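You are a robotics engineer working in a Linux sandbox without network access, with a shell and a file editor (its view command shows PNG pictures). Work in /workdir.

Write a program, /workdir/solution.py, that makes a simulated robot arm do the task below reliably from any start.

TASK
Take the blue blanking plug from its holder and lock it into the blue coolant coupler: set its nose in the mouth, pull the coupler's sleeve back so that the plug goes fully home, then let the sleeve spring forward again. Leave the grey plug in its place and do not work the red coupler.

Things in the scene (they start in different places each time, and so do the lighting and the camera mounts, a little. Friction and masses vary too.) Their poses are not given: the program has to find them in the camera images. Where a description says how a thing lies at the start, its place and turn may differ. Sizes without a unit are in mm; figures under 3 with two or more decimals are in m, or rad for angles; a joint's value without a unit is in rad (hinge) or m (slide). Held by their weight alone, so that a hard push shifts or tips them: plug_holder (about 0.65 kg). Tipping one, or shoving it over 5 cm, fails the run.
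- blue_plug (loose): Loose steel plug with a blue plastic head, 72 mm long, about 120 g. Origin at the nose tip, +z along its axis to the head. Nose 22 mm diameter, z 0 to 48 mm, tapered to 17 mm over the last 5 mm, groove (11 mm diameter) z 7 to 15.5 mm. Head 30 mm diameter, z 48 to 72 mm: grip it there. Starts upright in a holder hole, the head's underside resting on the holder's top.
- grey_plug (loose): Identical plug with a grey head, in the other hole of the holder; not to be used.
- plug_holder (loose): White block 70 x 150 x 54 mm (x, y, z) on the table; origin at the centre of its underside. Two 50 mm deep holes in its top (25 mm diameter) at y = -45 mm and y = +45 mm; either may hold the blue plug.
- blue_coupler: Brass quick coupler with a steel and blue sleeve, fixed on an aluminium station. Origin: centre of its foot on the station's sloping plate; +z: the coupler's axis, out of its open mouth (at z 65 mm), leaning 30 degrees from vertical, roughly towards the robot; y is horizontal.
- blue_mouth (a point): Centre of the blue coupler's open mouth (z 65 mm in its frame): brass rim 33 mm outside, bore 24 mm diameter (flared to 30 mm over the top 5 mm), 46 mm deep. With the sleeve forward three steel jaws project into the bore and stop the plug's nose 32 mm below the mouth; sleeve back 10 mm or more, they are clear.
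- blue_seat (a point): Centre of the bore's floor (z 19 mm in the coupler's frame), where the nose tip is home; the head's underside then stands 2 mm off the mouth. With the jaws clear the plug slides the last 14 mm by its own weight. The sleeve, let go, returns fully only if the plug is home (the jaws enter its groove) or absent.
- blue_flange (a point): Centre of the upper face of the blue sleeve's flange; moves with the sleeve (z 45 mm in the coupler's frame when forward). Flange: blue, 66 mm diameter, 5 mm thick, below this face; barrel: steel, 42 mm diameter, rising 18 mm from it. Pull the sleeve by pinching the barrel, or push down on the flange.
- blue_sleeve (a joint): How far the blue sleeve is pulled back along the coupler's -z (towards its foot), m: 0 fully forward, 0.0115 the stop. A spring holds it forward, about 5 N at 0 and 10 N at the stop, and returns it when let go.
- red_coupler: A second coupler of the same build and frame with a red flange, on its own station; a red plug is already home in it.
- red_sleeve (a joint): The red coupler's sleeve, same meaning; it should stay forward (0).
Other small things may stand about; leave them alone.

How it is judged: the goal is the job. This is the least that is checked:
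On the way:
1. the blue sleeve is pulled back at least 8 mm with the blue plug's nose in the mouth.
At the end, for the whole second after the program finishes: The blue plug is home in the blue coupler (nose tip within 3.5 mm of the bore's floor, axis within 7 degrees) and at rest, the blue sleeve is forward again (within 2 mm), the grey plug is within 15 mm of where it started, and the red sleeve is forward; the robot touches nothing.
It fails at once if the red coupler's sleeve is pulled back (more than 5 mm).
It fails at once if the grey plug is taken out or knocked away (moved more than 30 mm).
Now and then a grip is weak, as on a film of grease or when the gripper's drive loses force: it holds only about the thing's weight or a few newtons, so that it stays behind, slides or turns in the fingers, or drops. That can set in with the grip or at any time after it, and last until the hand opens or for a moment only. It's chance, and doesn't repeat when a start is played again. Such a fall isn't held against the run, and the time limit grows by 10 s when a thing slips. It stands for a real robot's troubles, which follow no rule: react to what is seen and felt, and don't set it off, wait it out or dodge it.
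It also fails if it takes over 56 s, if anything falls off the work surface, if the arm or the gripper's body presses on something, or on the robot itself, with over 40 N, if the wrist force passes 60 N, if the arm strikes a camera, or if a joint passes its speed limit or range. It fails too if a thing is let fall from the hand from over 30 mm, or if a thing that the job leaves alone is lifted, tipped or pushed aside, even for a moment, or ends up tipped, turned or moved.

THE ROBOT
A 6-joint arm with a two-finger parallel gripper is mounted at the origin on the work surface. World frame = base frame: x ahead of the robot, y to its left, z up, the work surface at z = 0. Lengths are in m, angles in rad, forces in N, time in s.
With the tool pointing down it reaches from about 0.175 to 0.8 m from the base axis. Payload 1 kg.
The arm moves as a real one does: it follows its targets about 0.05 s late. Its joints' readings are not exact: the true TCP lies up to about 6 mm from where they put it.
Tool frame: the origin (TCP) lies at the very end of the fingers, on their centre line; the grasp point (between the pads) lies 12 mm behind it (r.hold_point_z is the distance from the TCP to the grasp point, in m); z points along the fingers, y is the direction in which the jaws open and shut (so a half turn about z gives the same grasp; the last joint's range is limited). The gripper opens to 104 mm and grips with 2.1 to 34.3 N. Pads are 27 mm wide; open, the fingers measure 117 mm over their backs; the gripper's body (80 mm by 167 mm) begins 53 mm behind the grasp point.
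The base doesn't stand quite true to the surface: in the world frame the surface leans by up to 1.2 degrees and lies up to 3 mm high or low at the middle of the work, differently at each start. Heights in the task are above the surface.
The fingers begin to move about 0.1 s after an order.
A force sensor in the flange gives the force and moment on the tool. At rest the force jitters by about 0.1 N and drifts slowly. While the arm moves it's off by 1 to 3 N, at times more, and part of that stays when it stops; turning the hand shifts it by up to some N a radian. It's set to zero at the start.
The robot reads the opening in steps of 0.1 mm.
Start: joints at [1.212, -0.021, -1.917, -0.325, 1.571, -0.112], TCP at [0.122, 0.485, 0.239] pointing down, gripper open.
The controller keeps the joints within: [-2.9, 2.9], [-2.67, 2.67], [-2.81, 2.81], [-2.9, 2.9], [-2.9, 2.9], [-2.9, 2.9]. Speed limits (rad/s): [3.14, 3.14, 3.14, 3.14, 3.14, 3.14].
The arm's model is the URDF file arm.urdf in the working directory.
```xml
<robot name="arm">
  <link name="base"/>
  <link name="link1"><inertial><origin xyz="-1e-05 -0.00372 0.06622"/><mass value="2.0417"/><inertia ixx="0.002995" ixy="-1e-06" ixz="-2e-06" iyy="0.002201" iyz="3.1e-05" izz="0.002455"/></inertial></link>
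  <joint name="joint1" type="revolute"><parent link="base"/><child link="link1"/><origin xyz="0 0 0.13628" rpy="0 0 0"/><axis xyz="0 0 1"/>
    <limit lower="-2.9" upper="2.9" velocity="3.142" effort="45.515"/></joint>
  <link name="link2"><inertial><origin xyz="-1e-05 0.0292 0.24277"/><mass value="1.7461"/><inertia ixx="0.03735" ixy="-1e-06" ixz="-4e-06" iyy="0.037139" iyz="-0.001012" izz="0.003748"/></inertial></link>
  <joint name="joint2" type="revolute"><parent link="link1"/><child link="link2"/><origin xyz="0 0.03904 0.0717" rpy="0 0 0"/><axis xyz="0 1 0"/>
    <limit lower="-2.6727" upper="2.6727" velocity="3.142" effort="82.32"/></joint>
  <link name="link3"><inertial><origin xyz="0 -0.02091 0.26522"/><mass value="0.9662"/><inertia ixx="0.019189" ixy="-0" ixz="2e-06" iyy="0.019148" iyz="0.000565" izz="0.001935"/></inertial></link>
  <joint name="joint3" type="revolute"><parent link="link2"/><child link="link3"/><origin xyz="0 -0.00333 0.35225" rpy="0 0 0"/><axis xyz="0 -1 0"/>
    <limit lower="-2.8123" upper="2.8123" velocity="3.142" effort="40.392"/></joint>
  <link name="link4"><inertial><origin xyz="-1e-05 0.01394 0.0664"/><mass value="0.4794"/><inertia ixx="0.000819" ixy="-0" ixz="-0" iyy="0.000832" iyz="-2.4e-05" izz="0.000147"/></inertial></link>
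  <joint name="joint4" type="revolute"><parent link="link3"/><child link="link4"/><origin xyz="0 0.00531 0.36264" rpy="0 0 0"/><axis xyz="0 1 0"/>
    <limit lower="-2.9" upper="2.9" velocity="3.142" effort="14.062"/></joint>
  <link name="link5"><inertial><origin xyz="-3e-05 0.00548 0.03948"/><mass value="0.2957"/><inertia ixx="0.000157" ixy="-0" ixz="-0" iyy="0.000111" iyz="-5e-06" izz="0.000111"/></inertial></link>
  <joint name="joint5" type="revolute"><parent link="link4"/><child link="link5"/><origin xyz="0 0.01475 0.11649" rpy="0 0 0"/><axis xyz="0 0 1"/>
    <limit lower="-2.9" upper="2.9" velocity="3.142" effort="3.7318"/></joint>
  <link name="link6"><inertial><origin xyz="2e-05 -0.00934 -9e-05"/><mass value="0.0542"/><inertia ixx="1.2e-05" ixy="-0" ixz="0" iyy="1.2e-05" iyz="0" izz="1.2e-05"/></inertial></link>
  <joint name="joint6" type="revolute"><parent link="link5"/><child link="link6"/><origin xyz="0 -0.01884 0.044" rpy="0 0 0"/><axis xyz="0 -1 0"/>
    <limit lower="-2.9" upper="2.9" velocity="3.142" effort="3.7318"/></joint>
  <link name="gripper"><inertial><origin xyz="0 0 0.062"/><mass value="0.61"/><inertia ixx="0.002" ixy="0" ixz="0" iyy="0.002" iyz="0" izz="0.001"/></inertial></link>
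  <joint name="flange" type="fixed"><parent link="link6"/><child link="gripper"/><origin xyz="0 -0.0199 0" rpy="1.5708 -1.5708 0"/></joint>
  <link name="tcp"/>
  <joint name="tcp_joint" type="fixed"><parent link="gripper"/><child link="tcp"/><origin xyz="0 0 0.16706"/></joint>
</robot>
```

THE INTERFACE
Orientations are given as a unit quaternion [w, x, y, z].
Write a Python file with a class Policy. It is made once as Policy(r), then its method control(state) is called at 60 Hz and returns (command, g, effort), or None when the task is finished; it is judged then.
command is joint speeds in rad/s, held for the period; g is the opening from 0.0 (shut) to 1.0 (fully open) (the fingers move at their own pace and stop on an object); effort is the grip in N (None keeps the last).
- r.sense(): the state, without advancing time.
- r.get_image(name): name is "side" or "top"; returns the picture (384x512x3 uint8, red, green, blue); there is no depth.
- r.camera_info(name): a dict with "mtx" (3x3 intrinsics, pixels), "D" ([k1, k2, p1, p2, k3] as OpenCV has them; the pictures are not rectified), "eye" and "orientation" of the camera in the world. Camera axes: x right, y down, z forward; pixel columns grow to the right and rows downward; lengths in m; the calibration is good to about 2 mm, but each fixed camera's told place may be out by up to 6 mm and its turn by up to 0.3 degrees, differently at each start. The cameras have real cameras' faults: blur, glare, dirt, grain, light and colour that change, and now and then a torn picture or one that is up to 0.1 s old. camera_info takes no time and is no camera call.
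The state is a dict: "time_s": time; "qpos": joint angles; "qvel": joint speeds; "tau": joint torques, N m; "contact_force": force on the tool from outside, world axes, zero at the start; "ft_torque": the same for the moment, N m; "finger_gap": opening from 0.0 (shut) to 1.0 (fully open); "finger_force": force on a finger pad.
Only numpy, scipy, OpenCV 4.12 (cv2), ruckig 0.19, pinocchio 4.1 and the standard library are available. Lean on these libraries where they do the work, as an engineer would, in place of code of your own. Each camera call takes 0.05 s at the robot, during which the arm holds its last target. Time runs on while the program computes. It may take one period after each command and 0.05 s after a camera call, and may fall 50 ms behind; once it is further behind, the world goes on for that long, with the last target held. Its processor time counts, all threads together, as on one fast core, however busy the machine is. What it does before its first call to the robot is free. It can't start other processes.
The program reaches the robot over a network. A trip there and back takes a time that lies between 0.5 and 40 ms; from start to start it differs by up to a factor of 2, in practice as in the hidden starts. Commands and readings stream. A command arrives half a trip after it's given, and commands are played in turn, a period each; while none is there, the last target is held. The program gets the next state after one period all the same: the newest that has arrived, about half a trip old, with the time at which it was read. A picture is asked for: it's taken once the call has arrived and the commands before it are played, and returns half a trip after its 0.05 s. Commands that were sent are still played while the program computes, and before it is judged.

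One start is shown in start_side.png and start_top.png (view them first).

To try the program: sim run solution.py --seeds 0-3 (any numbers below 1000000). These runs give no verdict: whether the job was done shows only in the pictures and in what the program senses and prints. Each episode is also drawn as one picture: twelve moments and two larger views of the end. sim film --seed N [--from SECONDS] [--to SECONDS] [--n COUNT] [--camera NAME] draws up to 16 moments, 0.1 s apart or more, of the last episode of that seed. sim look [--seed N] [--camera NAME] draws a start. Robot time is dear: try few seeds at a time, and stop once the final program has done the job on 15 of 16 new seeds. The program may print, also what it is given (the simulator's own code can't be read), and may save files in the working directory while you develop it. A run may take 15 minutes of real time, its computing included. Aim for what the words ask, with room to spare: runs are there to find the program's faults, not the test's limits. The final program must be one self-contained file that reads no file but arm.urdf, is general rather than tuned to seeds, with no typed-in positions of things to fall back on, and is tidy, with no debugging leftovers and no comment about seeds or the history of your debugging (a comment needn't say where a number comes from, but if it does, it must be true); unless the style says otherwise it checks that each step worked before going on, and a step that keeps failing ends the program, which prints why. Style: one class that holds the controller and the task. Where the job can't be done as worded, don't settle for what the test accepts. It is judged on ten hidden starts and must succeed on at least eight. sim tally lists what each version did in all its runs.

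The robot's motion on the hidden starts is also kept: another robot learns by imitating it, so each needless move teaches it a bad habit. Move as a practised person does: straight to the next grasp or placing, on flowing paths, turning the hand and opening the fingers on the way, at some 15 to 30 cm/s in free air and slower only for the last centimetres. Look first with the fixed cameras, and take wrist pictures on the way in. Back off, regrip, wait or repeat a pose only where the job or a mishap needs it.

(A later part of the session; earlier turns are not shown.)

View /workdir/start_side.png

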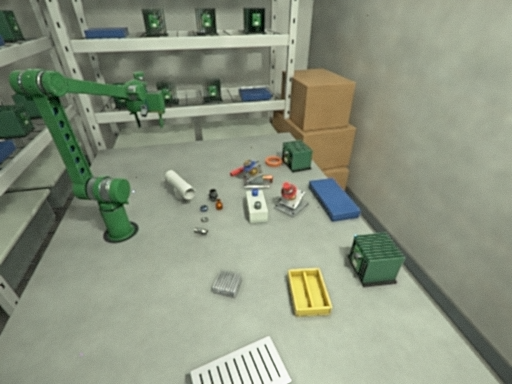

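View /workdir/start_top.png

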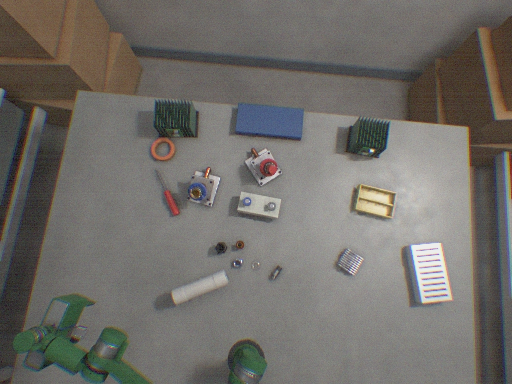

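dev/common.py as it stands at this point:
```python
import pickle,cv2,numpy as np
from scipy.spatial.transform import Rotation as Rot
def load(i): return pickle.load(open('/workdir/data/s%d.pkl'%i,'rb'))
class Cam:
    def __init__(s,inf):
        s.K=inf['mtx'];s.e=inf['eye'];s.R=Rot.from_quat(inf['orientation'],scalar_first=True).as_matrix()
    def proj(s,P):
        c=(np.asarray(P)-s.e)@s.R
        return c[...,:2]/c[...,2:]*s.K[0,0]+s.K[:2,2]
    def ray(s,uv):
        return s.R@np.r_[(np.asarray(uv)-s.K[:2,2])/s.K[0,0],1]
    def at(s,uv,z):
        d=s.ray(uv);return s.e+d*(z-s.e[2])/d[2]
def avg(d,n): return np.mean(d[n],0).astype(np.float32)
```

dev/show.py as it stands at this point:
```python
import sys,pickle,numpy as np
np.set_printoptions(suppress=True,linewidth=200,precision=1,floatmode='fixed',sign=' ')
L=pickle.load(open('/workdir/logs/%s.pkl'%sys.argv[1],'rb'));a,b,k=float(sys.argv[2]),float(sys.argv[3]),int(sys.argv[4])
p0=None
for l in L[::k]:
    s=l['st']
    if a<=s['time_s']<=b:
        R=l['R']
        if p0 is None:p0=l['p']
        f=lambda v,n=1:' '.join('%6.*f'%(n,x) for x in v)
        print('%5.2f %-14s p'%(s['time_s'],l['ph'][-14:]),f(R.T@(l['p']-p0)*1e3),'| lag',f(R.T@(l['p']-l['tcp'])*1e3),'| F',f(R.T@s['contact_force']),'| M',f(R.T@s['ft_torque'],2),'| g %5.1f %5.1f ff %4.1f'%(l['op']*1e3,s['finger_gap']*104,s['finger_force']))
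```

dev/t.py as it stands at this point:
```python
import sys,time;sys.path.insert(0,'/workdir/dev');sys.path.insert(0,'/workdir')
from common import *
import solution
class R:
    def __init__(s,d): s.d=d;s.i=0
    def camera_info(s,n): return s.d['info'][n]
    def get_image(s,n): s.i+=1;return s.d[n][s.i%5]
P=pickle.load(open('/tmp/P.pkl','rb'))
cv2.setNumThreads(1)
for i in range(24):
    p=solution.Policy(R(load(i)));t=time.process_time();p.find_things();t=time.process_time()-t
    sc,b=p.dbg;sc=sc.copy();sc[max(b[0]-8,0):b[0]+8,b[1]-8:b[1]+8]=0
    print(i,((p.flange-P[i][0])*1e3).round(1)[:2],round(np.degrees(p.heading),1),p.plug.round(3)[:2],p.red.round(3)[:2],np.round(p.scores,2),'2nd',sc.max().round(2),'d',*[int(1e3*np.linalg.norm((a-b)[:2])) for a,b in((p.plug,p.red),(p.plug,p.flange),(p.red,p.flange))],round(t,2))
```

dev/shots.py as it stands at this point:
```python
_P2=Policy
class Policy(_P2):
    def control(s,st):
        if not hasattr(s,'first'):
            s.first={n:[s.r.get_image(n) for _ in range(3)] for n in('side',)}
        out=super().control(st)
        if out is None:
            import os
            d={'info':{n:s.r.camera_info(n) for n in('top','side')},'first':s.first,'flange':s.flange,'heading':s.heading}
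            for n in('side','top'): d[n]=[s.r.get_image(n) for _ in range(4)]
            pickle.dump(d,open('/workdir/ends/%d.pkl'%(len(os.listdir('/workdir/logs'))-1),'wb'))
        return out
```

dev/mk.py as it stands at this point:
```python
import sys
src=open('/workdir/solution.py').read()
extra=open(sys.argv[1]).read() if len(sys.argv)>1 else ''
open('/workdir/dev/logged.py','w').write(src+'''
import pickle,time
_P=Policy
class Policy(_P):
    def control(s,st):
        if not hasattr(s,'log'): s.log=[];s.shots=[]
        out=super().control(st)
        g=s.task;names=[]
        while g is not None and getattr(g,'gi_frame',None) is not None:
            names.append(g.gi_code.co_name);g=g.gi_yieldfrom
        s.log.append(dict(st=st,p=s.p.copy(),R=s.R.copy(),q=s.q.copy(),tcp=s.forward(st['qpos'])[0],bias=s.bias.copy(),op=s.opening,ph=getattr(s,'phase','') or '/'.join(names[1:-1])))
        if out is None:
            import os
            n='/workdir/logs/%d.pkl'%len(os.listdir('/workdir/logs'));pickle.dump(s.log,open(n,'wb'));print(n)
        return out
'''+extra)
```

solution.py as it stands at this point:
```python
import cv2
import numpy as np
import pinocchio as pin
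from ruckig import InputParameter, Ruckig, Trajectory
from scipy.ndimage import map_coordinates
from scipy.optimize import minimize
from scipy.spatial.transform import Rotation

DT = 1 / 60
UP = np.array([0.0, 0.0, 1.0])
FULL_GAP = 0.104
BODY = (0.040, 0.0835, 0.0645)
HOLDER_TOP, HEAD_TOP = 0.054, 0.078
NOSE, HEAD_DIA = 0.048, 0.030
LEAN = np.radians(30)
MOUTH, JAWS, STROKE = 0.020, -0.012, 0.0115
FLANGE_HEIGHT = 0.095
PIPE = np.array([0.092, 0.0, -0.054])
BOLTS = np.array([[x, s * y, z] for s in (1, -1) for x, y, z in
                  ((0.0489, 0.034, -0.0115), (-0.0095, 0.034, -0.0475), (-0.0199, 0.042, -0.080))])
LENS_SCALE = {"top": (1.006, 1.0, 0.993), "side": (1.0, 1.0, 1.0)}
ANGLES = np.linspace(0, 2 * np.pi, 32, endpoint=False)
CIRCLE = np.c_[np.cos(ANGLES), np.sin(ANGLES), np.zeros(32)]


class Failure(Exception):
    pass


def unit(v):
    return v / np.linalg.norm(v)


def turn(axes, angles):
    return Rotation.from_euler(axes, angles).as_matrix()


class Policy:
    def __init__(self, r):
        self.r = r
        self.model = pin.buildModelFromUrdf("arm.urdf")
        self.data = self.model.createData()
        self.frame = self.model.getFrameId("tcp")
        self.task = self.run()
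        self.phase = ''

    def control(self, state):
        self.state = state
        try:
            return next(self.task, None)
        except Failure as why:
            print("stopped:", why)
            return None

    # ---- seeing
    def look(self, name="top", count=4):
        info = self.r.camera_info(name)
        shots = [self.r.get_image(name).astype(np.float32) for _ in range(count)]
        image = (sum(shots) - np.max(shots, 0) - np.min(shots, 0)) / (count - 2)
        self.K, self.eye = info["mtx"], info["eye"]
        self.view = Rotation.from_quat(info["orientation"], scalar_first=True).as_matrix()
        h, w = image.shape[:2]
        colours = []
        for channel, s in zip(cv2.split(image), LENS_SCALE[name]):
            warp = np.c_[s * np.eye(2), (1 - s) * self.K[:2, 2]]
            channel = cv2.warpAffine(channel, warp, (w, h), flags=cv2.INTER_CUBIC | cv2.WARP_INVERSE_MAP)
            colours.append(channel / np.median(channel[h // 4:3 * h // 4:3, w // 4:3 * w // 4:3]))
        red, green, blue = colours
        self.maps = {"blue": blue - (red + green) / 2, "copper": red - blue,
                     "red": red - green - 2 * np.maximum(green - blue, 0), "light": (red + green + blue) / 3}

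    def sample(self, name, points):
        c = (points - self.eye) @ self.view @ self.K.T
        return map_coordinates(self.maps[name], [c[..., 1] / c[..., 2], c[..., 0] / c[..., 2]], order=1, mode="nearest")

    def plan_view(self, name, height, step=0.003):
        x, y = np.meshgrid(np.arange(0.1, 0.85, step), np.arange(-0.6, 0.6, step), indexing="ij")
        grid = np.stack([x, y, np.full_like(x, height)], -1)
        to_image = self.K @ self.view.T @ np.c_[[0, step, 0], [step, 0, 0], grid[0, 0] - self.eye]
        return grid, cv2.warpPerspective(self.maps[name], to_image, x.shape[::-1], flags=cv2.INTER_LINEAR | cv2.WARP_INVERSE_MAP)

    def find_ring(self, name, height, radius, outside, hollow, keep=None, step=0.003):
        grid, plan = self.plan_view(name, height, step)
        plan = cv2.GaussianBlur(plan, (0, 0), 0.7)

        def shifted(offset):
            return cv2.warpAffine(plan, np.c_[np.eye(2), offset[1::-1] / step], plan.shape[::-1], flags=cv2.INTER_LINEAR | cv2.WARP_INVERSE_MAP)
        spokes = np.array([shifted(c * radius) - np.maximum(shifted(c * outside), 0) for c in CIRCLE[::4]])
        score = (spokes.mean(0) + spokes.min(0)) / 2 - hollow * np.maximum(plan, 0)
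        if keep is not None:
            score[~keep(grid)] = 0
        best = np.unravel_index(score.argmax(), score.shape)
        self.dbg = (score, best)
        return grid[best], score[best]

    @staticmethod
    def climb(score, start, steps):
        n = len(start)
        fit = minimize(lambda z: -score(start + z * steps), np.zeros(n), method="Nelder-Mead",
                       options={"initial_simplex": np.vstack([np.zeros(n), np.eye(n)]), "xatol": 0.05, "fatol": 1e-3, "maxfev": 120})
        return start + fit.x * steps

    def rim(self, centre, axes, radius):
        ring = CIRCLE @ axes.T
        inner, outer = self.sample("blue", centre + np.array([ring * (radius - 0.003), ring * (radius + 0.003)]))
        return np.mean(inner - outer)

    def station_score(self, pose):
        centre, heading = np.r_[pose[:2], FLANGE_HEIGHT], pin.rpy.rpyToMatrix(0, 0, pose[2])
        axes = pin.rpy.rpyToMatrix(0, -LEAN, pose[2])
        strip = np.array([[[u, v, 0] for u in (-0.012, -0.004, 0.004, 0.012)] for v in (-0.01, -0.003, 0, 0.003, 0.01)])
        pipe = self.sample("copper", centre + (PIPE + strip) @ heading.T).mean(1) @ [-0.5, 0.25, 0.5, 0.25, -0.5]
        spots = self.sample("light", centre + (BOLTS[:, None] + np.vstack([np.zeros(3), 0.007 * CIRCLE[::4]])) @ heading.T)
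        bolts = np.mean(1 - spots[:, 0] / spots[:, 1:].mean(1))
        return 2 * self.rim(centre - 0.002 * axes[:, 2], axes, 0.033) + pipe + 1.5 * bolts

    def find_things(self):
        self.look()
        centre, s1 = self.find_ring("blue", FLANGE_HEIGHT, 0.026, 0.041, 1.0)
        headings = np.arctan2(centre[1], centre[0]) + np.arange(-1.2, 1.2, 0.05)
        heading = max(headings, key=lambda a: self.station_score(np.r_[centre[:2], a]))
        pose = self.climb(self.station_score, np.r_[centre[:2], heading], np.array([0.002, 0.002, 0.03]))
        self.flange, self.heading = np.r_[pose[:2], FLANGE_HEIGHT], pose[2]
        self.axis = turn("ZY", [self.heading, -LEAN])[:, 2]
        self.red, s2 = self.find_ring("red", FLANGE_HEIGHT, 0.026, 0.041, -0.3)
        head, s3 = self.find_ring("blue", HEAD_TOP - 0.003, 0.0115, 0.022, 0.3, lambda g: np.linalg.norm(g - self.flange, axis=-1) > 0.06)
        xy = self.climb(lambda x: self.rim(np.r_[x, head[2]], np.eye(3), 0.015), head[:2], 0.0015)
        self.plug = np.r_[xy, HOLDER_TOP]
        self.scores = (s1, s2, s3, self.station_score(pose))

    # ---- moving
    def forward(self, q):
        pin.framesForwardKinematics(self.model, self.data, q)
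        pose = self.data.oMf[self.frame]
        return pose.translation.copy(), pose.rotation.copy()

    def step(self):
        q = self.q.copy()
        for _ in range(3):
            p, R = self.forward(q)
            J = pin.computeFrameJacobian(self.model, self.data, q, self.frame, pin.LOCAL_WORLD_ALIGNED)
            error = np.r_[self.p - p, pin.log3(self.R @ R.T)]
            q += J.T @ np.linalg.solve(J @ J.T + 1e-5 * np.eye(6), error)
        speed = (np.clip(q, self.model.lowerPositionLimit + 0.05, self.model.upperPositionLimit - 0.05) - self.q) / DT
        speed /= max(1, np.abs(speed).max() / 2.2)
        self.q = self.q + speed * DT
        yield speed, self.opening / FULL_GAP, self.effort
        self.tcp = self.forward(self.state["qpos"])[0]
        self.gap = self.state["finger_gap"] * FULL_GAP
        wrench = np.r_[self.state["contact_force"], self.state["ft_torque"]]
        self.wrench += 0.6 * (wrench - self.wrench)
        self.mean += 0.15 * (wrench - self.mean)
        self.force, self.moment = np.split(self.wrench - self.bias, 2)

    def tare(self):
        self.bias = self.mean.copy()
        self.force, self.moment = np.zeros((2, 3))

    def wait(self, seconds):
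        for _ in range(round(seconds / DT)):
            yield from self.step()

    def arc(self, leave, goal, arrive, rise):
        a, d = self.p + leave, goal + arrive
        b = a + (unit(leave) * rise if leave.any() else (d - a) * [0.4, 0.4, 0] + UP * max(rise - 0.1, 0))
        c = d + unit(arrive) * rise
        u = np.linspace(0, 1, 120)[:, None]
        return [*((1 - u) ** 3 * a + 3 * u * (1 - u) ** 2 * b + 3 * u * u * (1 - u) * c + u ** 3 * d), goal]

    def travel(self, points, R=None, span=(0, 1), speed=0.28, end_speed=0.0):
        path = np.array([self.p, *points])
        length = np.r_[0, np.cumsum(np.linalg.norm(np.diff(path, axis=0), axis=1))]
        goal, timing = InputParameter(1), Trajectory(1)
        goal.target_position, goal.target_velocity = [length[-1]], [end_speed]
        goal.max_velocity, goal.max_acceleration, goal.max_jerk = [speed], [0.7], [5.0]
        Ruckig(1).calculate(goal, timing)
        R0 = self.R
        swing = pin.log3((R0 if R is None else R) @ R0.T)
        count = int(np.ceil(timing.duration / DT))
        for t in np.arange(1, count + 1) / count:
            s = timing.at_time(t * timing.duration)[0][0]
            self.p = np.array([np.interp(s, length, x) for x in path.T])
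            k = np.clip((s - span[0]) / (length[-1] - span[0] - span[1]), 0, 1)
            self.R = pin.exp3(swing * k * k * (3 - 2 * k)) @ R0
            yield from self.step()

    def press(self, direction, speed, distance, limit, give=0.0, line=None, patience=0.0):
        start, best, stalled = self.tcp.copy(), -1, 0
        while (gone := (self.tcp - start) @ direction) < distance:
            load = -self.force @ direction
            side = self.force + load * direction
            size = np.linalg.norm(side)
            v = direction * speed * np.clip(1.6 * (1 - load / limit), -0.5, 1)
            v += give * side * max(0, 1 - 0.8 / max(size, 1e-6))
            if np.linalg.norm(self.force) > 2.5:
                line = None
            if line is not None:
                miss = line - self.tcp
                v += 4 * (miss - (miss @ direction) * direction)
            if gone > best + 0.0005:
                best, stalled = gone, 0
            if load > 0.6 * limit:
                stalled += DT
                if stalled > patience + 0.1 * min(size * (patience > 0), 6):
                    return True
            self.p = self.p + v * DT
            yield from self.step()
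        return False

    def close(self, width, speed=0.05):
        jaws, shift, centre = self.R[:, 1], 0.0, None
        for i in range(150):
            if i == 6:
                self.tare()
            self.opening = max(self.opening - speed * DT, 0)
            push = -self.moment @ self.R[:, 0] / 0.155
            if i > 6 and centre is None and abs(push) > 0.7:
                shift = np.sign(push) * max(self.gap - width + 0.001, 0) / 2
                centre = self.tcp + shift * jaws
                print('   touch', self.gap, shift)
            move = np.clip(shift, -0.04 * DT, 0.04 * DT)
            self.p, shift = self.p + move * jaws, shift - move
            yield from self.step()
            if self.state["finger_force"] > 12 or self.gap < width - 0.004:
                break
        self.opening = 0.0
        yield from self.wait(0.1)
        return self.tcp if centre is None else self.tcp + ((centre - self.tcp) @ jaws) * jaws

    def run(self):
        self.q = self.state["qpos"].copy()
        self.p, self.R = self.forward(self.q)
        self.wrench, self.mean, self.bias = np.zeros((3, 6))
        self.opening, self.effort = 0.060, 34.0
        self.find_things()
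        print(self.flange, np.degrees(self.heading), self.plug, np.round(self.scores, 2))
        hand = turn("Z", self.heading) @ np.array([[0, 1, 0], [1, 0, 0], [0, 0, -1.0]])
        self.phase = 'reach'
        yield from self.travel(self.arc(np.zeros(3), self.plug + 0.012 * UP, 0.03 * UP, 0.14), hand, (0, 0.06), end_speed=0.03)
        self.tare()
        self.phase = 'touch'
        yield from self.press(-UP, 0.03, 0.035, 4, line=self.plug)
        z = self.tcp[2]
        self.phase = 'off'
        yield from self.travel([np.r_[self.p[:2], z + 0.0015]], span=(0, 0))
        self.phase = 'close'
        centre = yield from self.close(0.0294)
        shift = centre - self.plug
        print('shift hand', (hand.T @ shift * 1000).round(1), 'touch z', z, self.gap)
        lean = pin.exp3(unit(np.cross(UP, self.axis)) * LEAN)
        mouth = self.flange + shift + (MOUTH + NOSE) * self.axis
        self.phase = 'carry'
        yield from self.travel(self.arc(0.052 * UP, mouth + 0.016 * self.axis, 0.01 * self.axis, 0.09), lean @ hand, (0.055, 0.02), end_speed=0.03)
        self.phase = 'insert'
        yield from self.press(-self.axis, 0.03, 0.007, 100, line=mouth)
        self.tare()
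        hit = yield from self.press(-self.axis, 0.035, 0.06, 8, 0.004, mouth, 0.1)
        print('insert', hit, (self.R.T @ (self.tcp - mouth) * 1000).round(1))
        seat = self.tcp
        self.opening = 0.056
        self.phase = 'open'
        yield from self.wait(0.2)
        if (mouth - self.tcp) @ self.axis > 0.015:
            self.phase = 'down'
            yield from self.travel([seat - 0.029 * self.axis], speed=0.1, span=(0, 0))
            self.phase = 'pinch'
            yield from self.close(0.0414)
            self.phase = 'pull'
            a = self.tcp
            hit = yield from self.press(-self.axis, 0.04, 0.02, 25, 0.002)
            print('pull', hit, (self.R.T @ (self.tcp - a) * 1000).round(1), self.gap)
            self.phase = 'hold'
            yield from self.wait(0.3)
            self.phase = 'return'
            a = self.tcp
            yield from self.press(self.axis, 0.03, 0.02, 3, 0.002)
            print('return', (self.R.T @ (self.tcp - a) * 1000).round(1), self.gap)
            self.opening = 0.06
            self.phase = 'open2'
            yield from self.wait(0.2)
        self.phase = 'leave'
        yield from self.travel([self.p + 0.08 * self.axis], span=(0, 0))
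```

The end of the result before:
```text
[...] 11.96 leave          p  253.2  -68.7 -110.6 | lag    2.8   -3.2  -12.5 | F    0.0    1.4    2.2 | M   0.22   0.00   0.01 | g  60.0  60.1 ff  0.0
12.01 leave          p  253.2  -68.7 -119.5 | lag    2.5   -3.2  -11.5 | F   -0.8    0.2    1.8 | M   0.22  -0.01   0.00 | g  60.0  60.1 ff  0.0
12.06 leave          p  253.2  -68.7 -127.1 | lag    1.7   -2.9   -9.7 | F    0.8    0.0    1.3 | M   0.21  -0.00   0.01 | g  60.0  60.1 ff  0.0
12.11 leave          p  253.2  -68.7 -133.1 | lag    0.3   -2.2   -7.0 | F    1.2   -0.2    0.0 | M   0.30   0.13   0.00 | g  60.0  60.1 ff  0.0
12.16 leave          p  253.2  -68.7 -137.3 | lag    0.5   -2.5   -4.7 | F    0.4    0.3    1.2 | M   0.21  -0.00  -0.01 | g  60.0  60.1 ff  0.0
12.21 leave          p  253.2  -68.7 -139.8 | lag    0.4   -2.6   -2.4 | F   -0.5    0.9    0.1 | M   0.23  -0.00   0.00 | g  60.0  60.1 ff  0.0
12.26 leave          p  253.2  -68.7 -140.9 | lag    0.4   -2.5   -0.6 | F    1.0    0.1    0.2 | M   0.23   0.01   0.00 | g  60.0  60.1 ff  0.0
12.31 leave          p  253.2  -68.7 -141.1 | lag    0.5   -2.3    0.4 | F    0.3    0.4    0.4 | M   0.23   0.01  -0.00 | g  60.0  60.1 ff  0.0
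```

```bash
cd /workdir; python - <<'E'
s=open('solution.py').read()
s=s.replace("""            hit = yield from self.press(-self.axis, 0.04, 0.02, 25, 0.002)
""","""            yield from self.press(-self.axis, 0.035, 0.007, 25, 0.002)
            hit = yield from self.press(-self.axis, 0.012, 0.01, 22, 0.002)
""")
s=s.replace("""            yield from self.press(self.axis, 0.03, 0.02, 3, 0.002)
""","""            yield from self.press(self.axis, 0.035, 0.008, 3, 0.002)
            yield from self.press(self.axis, 0.012, 0.008, 1, 0.002)
""")
s=s.replace("(self.R.T @ (self.tcp - mouth) * 1000).round(1))","(self.R.T @ (self.tcp - mouth) * 1000).round(1), 'world', ((self.tcp - mouth + .032*self.axis) * 1000).round(1))")
open('solution.py','w').write(s)
E
python dev/mk.py dev/shots.py; sim run dev/logged.py --seeds 1-8
```

```text
seed 1: ran (14.06 s)
  peaks (forces smoothed over 0.04 s; joint_speed as a share of its limit): {'wrist_N': 19.92, 'joint_speed': 0.34}
  printed:
    [ 0.61185642 -0.14387686  0.095     ] 16.58257170831404 [0.48867371 0.02191329 0.054     ] [0.27 0.62 0.33 1.57]
       touch 0.034558395989974934 0.0030791979949874675
    shift hand [-1.4  2.9 -4.4] touch z 0.054410077061879863 0.029402506265664156
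    insert True [-0.4  1.1 30.7] world [ 0.4 -0.3  1.7]
       touch 0.04375538847117794 -0.001677694235588972
    pull True [-0.1 -0.2 11.7] 0.04166516290726816
    return [  0.2   0.1 -11.7] 0.04166516290726816
    /workdir/logs/2.pkl
seed 2: ran (14.01 s)
  peaks (forces smoothed over 0.04 s; joint_speed as a share of its limit): {'wrist_N': 19.51, 'joint_speed': 0.37}
  printed:
    [0.66513589 0.12625003 0.095     ] -14.49615410363234 [0.55380736 0.01222531 0.054     ] [0.22 0.55 0.31 1.65]
       touch 0.03776340852130325 -0.004681704260651625
    shift hand [ 0.1 -5.6 -1.3] touch z 0.05255235361969904 0.029402506265664156
    insert True [-0.2 -0.7 28.4] world [-2.4  0.4  2.8]
       touch 0.04542756892230577 -0.0025137844611528844
    pull True [ 0.2 -0.  11.6] 0.0419438596491228
    return [ -0.3  -0.1 -11.7] 0.0419438596491228
    /workdir/logs/5.pkl
seed 3: ran (13.89 s)
  peaks (forces smoothed over 0.04 s; joint_speed as a share of its limit): {'wrist_N': 21.67, 'joint_speed': 0.36}
  printed:
    [ 0.50956575 -0.1067059   0.095     ] 3.7364858760632274 [0.5193066  0.01756352 0.054     ] [0.11 0.44 0.18 1.65]
    shift hand [-1.2 -0.1  0.3] touch z 0.05067561149128699 0.029402506265664156
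    insert True [-0.5 -0.1 28.3] world [-1.8 -0.6  3.1]
       touch 0.04542756892230577 -0.0025137844611528844
    pull True [-0.   0.2 11.7] 0.04166516290726816
    return [  0.1  -0.3 -11.7] 0.04166516290726816
    /workdir/logs/4.pkl
seed 4: ran (14.06 s)
  peaks (forces smoothed over 0.04 s; joint_speed as a share of its limit): {'wrist_N': 18.99, 'joint_speed': 0.26}
  printed:
    [0.59436733 0.26148261 0.095     ] -15.809956909455998 [0.49636591 0.04896331 0.054     ] [0.22 0.6  0.26 1.45]
       touch 0.030377944862155386 0.0009889724310776934
    shift hand [-2.5  2.2 -7.2] touch z 0.05709087740104482 0.029402506265664156
    insert True [ 1.5 -2.1 29.1] world [-2.7  2.3  1.5]
       touch 0.04960802005012531 -0.0046040100250626555
    pull True [ 0.1 -0.2 11.7] 0.04166516290726816
    return [ -0.3   0.  -11.7] 0.04166516290726816
    /workdir/logs/3.pkl
seed 5: ran (13.62 s)
  peaks (forces smoothed over 0.04 s; joint_speed as a share of its limit): {'wrist_N': 19.1, 'joint_speed': 0.63}
  printed:
    [ 0.56604923 -0.04655718  0.095     ] -7.4559119220957655 [ 0.44977472 -0.07269264  0.054     ] [0.29 0.53 0.26 1.77]
       touch 0.032050125313283204 0.0018250626566416023
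    shift hand [ 0.1  1.9 -0.9] touch z 0.05137265348625017 0.029402506265664156
    insert True [ 0.2  0.3 27.6] world [-1.8  0.4  3.9]
       touch 0.04473082706766917 -0.002165413533834585
    pull True [ 0.2 -0.1 11.7] 0.04166516290726816
    return [ -0.2  -0.1 -11.7] 0.04166516290726816
    /workdir/logs/6.pkl
seed 6: ran (13.67 s)
  peaks (forces smoothed over 0.04 s; joint_speed as a share of its limit): {'wrist_N': 20.12, 'joint_speed': 0.37}
  printed:
    [0.57021915 0.21694587 0.095     ] -5.301898399581782 [0.55688509 0.07629099 0.054     ] [0.18 0.56 0.25 1.45]
    shift hand [-0.6 -0.2 -4.4] touch z 0.05615604346497616 0.029402506265664156
    insert True [-0.8  2.2 28.1] world [-0.1 -0.8  4.4]
       touch 0.04542756892230577 -0.0025137844611528844
    pull True [ 0.2 -0.2 11.7] 0.04180451127819548
    return [ -0.3   0.1 -11.7] 0.04180451127819548
    /workdir/logs/8.pkl
seed 7: ran (13.67 s)
  peaks (forces smoothed over 0.04 s; joint_speed as a share of its limit): {'wrist_N': 20.22, 'joint_speed': 0.55}
  printed:
    [ 0.57633797 -0.09365867  0.095     ] -8.433138614843662 [ 0.50345793 -0.00577376  0.054     ] [0.19 0.65 0.25 1.79]
    shift hand [-0.3 -0.  -3.1] touch z 0.054053295340496466 0.029402506265664156
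    insert True [-0.4  1.6 29.1] world [-0.2 -0.4  3.3]
       touch 0.04542756892230577 -0.0025137844611528844
    pull True [ 0.1  0.  11.7] 0.04180451127819548
    return [ -0.1  -0.2 -11.7] 0.04180451127819548
    /workdir/logs/7.pkl
seed 8: ran (14.49 s)
  peaks (forces smoothed over 0.04 s; joint_speed as a share of its limit): {'wrist_N': 19.68, 'joint_speed': 0.37}
  printed:
    [0.54944449 0.06694817 0.095     ] 9.757314826062137 [ 0.511938   -0.16611923  0.054     ] [0.21 0.66 0.21 1.64]
       touch 0.032886215538847116 0.0022431077694235585
    shift hand [ 0.   1.6 -3.5] touch z 0.05370172588436348 0.029402506265664156
    insert True [ 0.7 -2.3 27.6] world [-4.3 -0.1  2.6]
       touch 0.04305864661654135 -0.0013293233082706762
    pull True [ 0.  -0.1 11.6] 0.04166516290726816
    return [ -0.   -0.  -11.7] 0.04166516290726816
    /workdir/logs/9.pkl
seed 1 drawn, picture: /workdir/pics/film_34_1.png
seed 2 drawn, picture: /workdir/pics/film_34_2.png
seed 3 drawn, picture: /workdir/pics/film_34_3.png
seed 4 drawn, picture: /workdir/pics/film_34_4.png
seed 5 drawn, picture: /workdir/pics/film_34_5.png
seed 6 drawn, picture: /workdir/pics/film_34_6.png
seed 7 drawn, picture: /workdir/pics/film_34_7.png
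seed 8 drawn, picture: /workdir/pics/film_34_8.png
8 run
```

```bash
cd /workdir; cat > dev/ends.py <<'E'
import sys;sys.path.insert(0,'/workdir/dev')
from common import *
T=[]
for i in range(int(sys.argv[1]),int(sys.argv[2])+1):
    d=pickle.load(open('/workdir/ends/%d.pkl'%i,'rb'));col=[]
    ax=Rot.from_euler('ZY',[d['heading'],-np.pi/6]).as_matrix()[:,2]
    for n,im in(('side',avg(d['first'],'side')),('side',avg(d,'side')),('top',avg(d,'top'))):
        c=Cam(d['info'][n]);v=c.proj(d['flange']+ax*.01);s=cv2.getRectSubPix(im,(44,44),(v[0],v[1]));s=s*130/np.median(s)
        col.append(cv2.resize(s,None,fx=5,fy=5,interpolation=cv2.INTER_CUBIC).clip(0,255).astype(np.uint8))
    cv2.putText(col[0],str(i),(3,18),0,.6,(255,255,0),2)
    T.append(np.vstack(col[:int(sys.argv[3]) if len(sys.argv)>3 else 3]))
while len(T)%8:T.append(0*T[0])
cv2.imwrite('/tmp/e.png',np.vstack([np.hstack(T[k:k+8]) for k in range(0,len(T),8)])[...,::-1])
E
python dev/ends.py 2 9; python dev/show.py 6 4.6 7.3 4
```

View /tmp/e.png

View /workdir/pics/film_34_3.png

```text
 4.62 close          p    0.0    0.0    0.0 | lag    1.3   -0.3    0.5 | F   -0.2    0.3   -0.2 | M  -0.00  -0.04  -0.03 | g  47.5  55.2 ff  0.0
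 4.68 close          p    0.0    0.0    0.0 | lag    1.4   -0.5    0.8 | F   -0.3    0.2    0.0 | M  -0.01  -0.02  -0.01 | g  44.2  52.0 ff  0.0
 4.75 close          p    0.0    0.0    0.0 | lag    1.4   -0.7    1.0 | F   -0.2    0.1   -0.1 | M  -0.01  -0.01  -0.02 | g  40.8  48.6 ff  0.0
 4.82 close          p    0.0    0.0    0.0 | lag    1.4   -0.9    1.2 | F   -0.2    0.1    0.4 | M  -0.02  -0.03  -0.01 | g  37.5  45.3 ff  0.0
 4.88 close          p    0.0    0.0    0.0 | lag    1.5   -1.0    1.3 | F   -0.2   -0.1    0.3 | M  -0.01  -0.03  -0.01 | g  34.2  41.9 ff  0.0
 4.95 close          p    0.0    0.0    0.0 | lag    1.5   -1.0    1.3 | F   -0.1   -0.1    0.1 | M  -0.00  -0.02  -0.02 | g  30.8  38.6 ff  0.0
 5.02 close          p    0.0    0.0    0.0 | lag    1.5   -1.2    1.4 | F    0.1    0.5    0.2 | M  -0.06  -0.00  -0.00 | g  27.5  35.3 ff  0.1
 5.08 close          p   -0.0    0.7   -0.0 | lag    1.4   -0.7    1.6 | F    0.7    1.1   -0.1 | M  -0.20   0.02  -0.00 | g  24.2  32.1 ff  0.5
 5.15 close          p   -0.0    1.8   -0.0 | lag    1.5   -0.4    1.9 | F    0.2    0.3    0.9 | M   0.00  -0.04  -0.01 | g   0.0  29.4 ff 34.0
 5.22 close          p   -0.0    1.8   -0.0 | lag    1.5   -1.0    2.0 | F   -0.4   -0.0    0.8 | M   0.02  -0.01  -0.00 | g   0.0  29.4 ff 34.0
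 5.28 carry          p   -0.0    1.8   -0.2 | lag    1.5   -1.0    1.7 | F   -0.3   -0.1    1.1 | M   0.01  -0.01  -0.01 | g   0.0  29.4 ff 34.0
 5.35 carry          p   -0.0    1.8   -1.9 | lag    1.5   -0.9   -0.0 | F   -0.1    0.0    0.8 | M  -0.00  -0.02  -0.01 | g   0.0  29.4 ff 34.0
 5.42 carry          p   -0.0    1.8   -6.3 | lag    1.3   -0.2   -3.6 | F   -0.1    0.4    2.2 | M  -0.01   0.00  -0.00 | g   0.0  29.4 ff 34.0
 5.48 carry          p   -0.0    1.8  -13.7 | lag    1.3   -0.1   -6.7 | F   -0.5    0.3    2.7 | M  -0.05  -0.02  -0.02 | g   0.0  29.4 ff 34.0
 5.55 carry          p    0.0    1.8  -24.1 | lag    1.3   -0.2   -9.6 | F   -0.2    0.9    3.1 | M  -0.04  -0.01  -0.02 | g   0.0  29.4 ff 34.0
 5.62 carry          p    0.0    1.8  -37.6 | lag    1.3   -0.2  -12.4 | F   -0.3    0.7    3.0 | M  -0.04  -0.00  -0.01 | g   0.0  29.4 ff 34.0
 5.68 carry          p    0.0    1.8  -54.0 | lag    1.3   -0.2  -15.1 | F   -0.9    0.3    2.2 | M  -0.03   0.00  -0.01 | g   0.0  29.4 ff 34.0
 5.75 carry          p    0.7    3.3  -72.0 | lag    2.0    0.2  -16.5 | F    1.3    0.3    1.9 | M  -0.02  -0.01  -0.01 | g   0.0  29.4 ff 34.0
 5.82 carry          p    2.4    8.9  -90.0 | lag    3.3    0.7  -15.9 | F   -0.9    0.4   -1.3 | M   0.00  -0.01   0.00 | g   0.0  29.4 ff 34.0
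 5.88 carry          p    5.4   19.3 -106.8 | lag    4.9    1.4  -14.2 | F   -1.4   -0.6    0.2 | M   0.03  -0.02  -0.00 | g   0.0  29.4 ff 34.0
 5.95 carry          p    9.7   34.9 -121.4 | lag    6.7    3.3  -12.8 | F   -1.1   -2.1    0.1 | M   0.12  -0.02   0.01 | g   0.0  29.4 ff 34.0
 6.02 carry          p   15.5   55.3 -132.3 | lag    9.0    6.1  -11.0 | F   -0.8   -1.9    2.0 | M   0.26   0.01   0.04 | g   0.0  29.4 ff 34.0
 6.08 carry          p   23.6   79.5 -136.8 | lag   11.8    9.3   -6.5 | F   -0.6   -2.0    1.0 | M   0.39  -0.03   0.04 | g   0.0  29.4 ff 34.0
 6.15 carry          p   32.7  103.2 -126.9 | lag   12.9    9.2    6.5 | F   -0.1   -4.1   -0.6 | M   0.49  -0.06   0.05 | g   0.0  29.4 ff 34.0
 6.22 carry          p   37.3  115.7 -107.6 | lag    5.4    0.5   17.6 | F    2.1   -3.2   -2.5 | M   0.35   0.30   0.04 | g   0.0  29.4 ff 34.0
 6.28 carry          p   38.9  120.1  -91.5 | lag    3.3   -2.2   16.4 | F    0.1   -4.1    0.0 | M   0.50  -0.05   0.04 | g   0.0  29.4 ff 34.0
 6.35 carry          p   39.5  121.1  -80.3 | lag    1.6   -1.1   12.2 | F   -0.8   -3.5    2.3 | M   0.54  -0.01   0.05 | g   0.0  29.4 ff 34.0
 6.42 carry          p   39.5  121.2  -72.4 | lag    1.3   -0.3    8.5 | F    0.1   -3.3    1.7 | M   0.58   0.01   0.07 | g   0.0  29.4 ff 34.0
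 6.48 carry          p   39.5  121.2  -67.5 | lag    1.3   -0.6    5.9 | F   -0.9   -2.7    1.7 | M   0.50  -0.03   0.03 | g   0.0  29.4 ff 34.0
 6.55 carry          p   39.5  121.2  -64.8 | lag    1.4   -0.8    4.0 | F   -0.6   -3.6    1.2 | M   0.55  -0.04   0.05 | g   0.0  29.4 ff 34.0
 6.62 insert         p   39.5  121.2  -62.7 | lag    1.4   -1.3    3.5 | F   -0.1   -3.5    1.2 | M   0.54  -0.03   0.05 | g   0.0  29.4 ff 34.0
 6.68 insert         p   39.5  121.2  -60.7 | lag    1.5   -1.7    3.6 | F   -0.1   -3.1    0.5 | M   0.53  -0.03   0.04 | g   0.0  29.4 ff 34.0
 6.75 insert         p   39.5  121.2  -58.7 | lag    1.5   -1.8    3.6 | F   -1.2   -2.9    0.5 | M   0.53  -0.03   0.05 | g   0.0  29.4 ff 34.0
 6.82 insert         p   39.5  121.2  -56.7 | lag    1.5   -1.7    3.6 | F   -0.3   -3.3    0.5 | M   0.54  -0.04   0.05 | g   0.0  29.4 ff 34.0
 6.88 insert         p   39.8  120.8  -54.5 | lag    1.8   -2.0    3.7 | F    0.2   -3.5    1.1 | M   0.56  -0.03   0.05 | g   0.0  29.4 ff 34.0
 6.95 insert         p   40.2  120.4  -52.2 | lag    2.1   -2.1    3.8 | F    0.3   -3.4    1.3 | M   0.52   0.00   0.06 | g   0.0  29.4 ff 34.0
 7.02 insert         p   40.5  120.1  -49.8 | lag    2.0   -1.9    3.6 | F   -0.3   -3.2    1.1 | M   0.57  -0.02   0.05 | g   0.0  29.4 ff 34.0
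 7.08 insert         p   40.7  120.0  -47.5 | lag    1.6   -1.7    3.6 | F   -0.7   -3.8    0.6 | M   0.55  -0.04   0.05 | g   0.0  29.4 ff 34.0
 7.15 insert         p   40.8  119.9  -45.2 | lag    1.4   -1.7    3.5 | F   -0.4   -3.8    0.1 | M   0.55  -0.04   0.04 | g   0.0  29.4 ff 34.0
 7.22 insert         p   40.8  119.8  -42.8 | lag    1.4   -1.6    3.5 | F   -0.7   -3.3    0.4 | M   0.55  -0.03   0.05 | g   0.0  29.4 ff 34.0
 7.28 insert         p   40.8  119.7  -40.5 | lag    1.5   -1.6    3.5 | F   -0.8   -3.4    0.3 | M   0.55  -0.04   0.05 | g   0.0  29.4 ff 34.0
Traceback (most recent call last):
  File "/workdir/dev/ends.py", line 5, in <module>
    d=pickle.load(open('/workdir/ends/%d.pkl'%i,'rb'));col=[]
                  ~~~~^^^^^^^^^^^^^^^^^^^^^^^^^^^^^^^
FileNotFoundError: [Errno 2] No such file or directory: '/workdir/ends/2.pkl'
```

```text
The path /tmp/e.png does not exist. Please provide a valid path.
```

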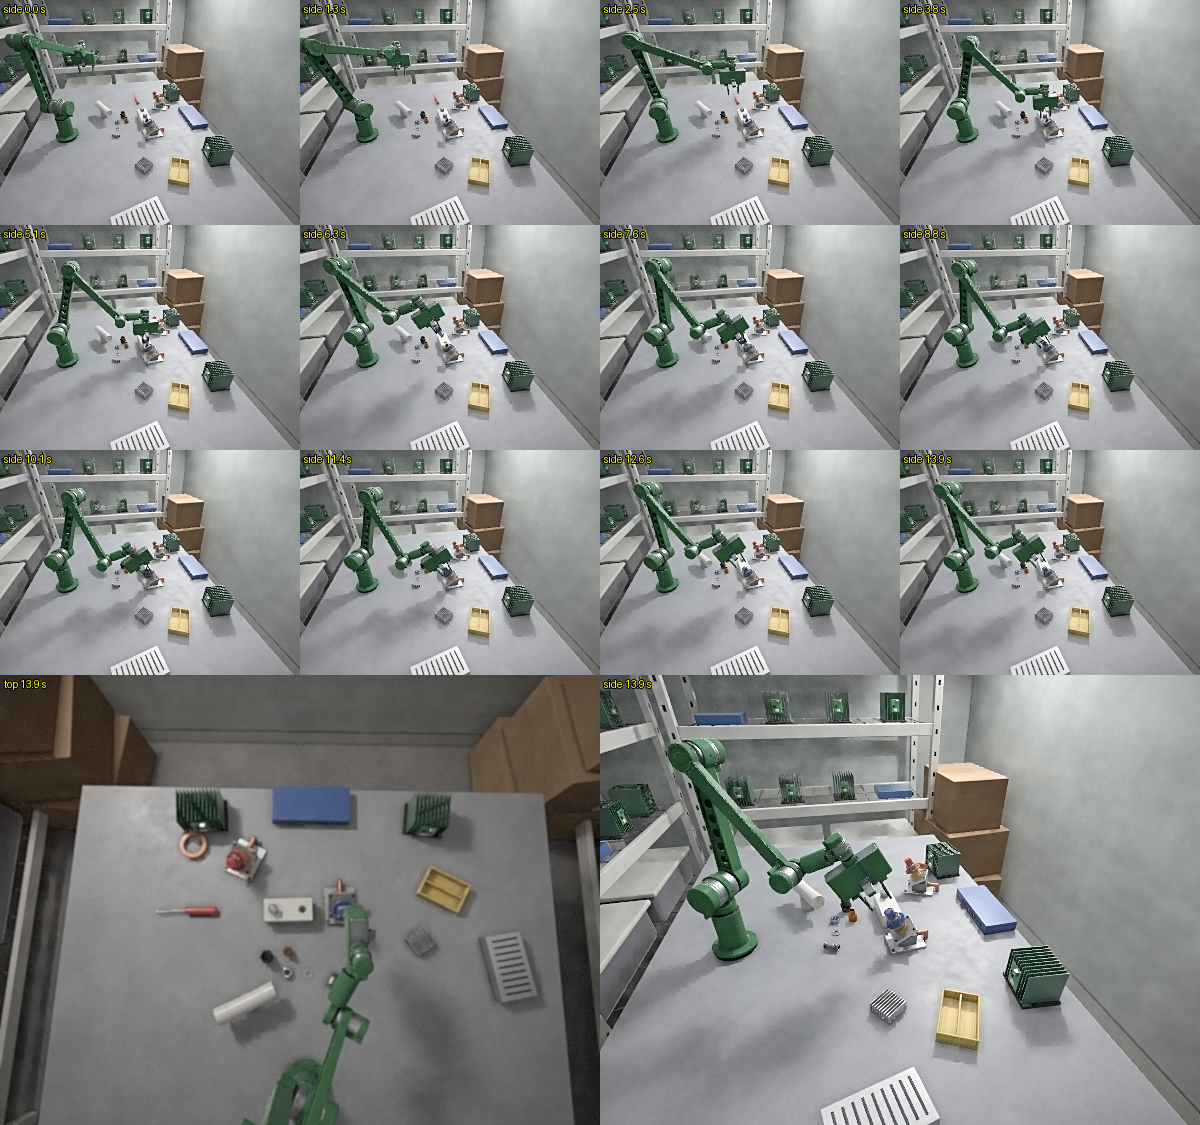

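```bash
cd /workdir; ls ends; sed -i "s|n='/workdir/logs/%d.pkl'%len(os.listdir('/workdir/logs'));|s.uid=time.time_ns()//10**6%10**8;n='/workdir/logs/%d.pkl'%s.uid;|" dev/mk.py; sed -i "s|(len(os.listdir('/workdir/logs'))-1)|s.uid|" dev/shots.py
sed -i "s|for i in range(int(sys.argv\[1\]),int(sys.argv\[2\])+1):|import glob,os\nfor i in [int(os.path.basename(f)[:-4]) for f in sorted(glob.glob('/workdir/ends/*'),key=os.path.getmtime)][-int(sys.argv[1]):]:|; s|int(sys.argv\[3\]) if len(sys.argv)>3|int(sys.argv[2]) if len(sys.argv)>2|" dev/ends.py; python dev/ends.py 8
```

View /tmp/e.png

```text
1.pkl
4.pkl
5.pkl
8.pkl
9.pkl
```

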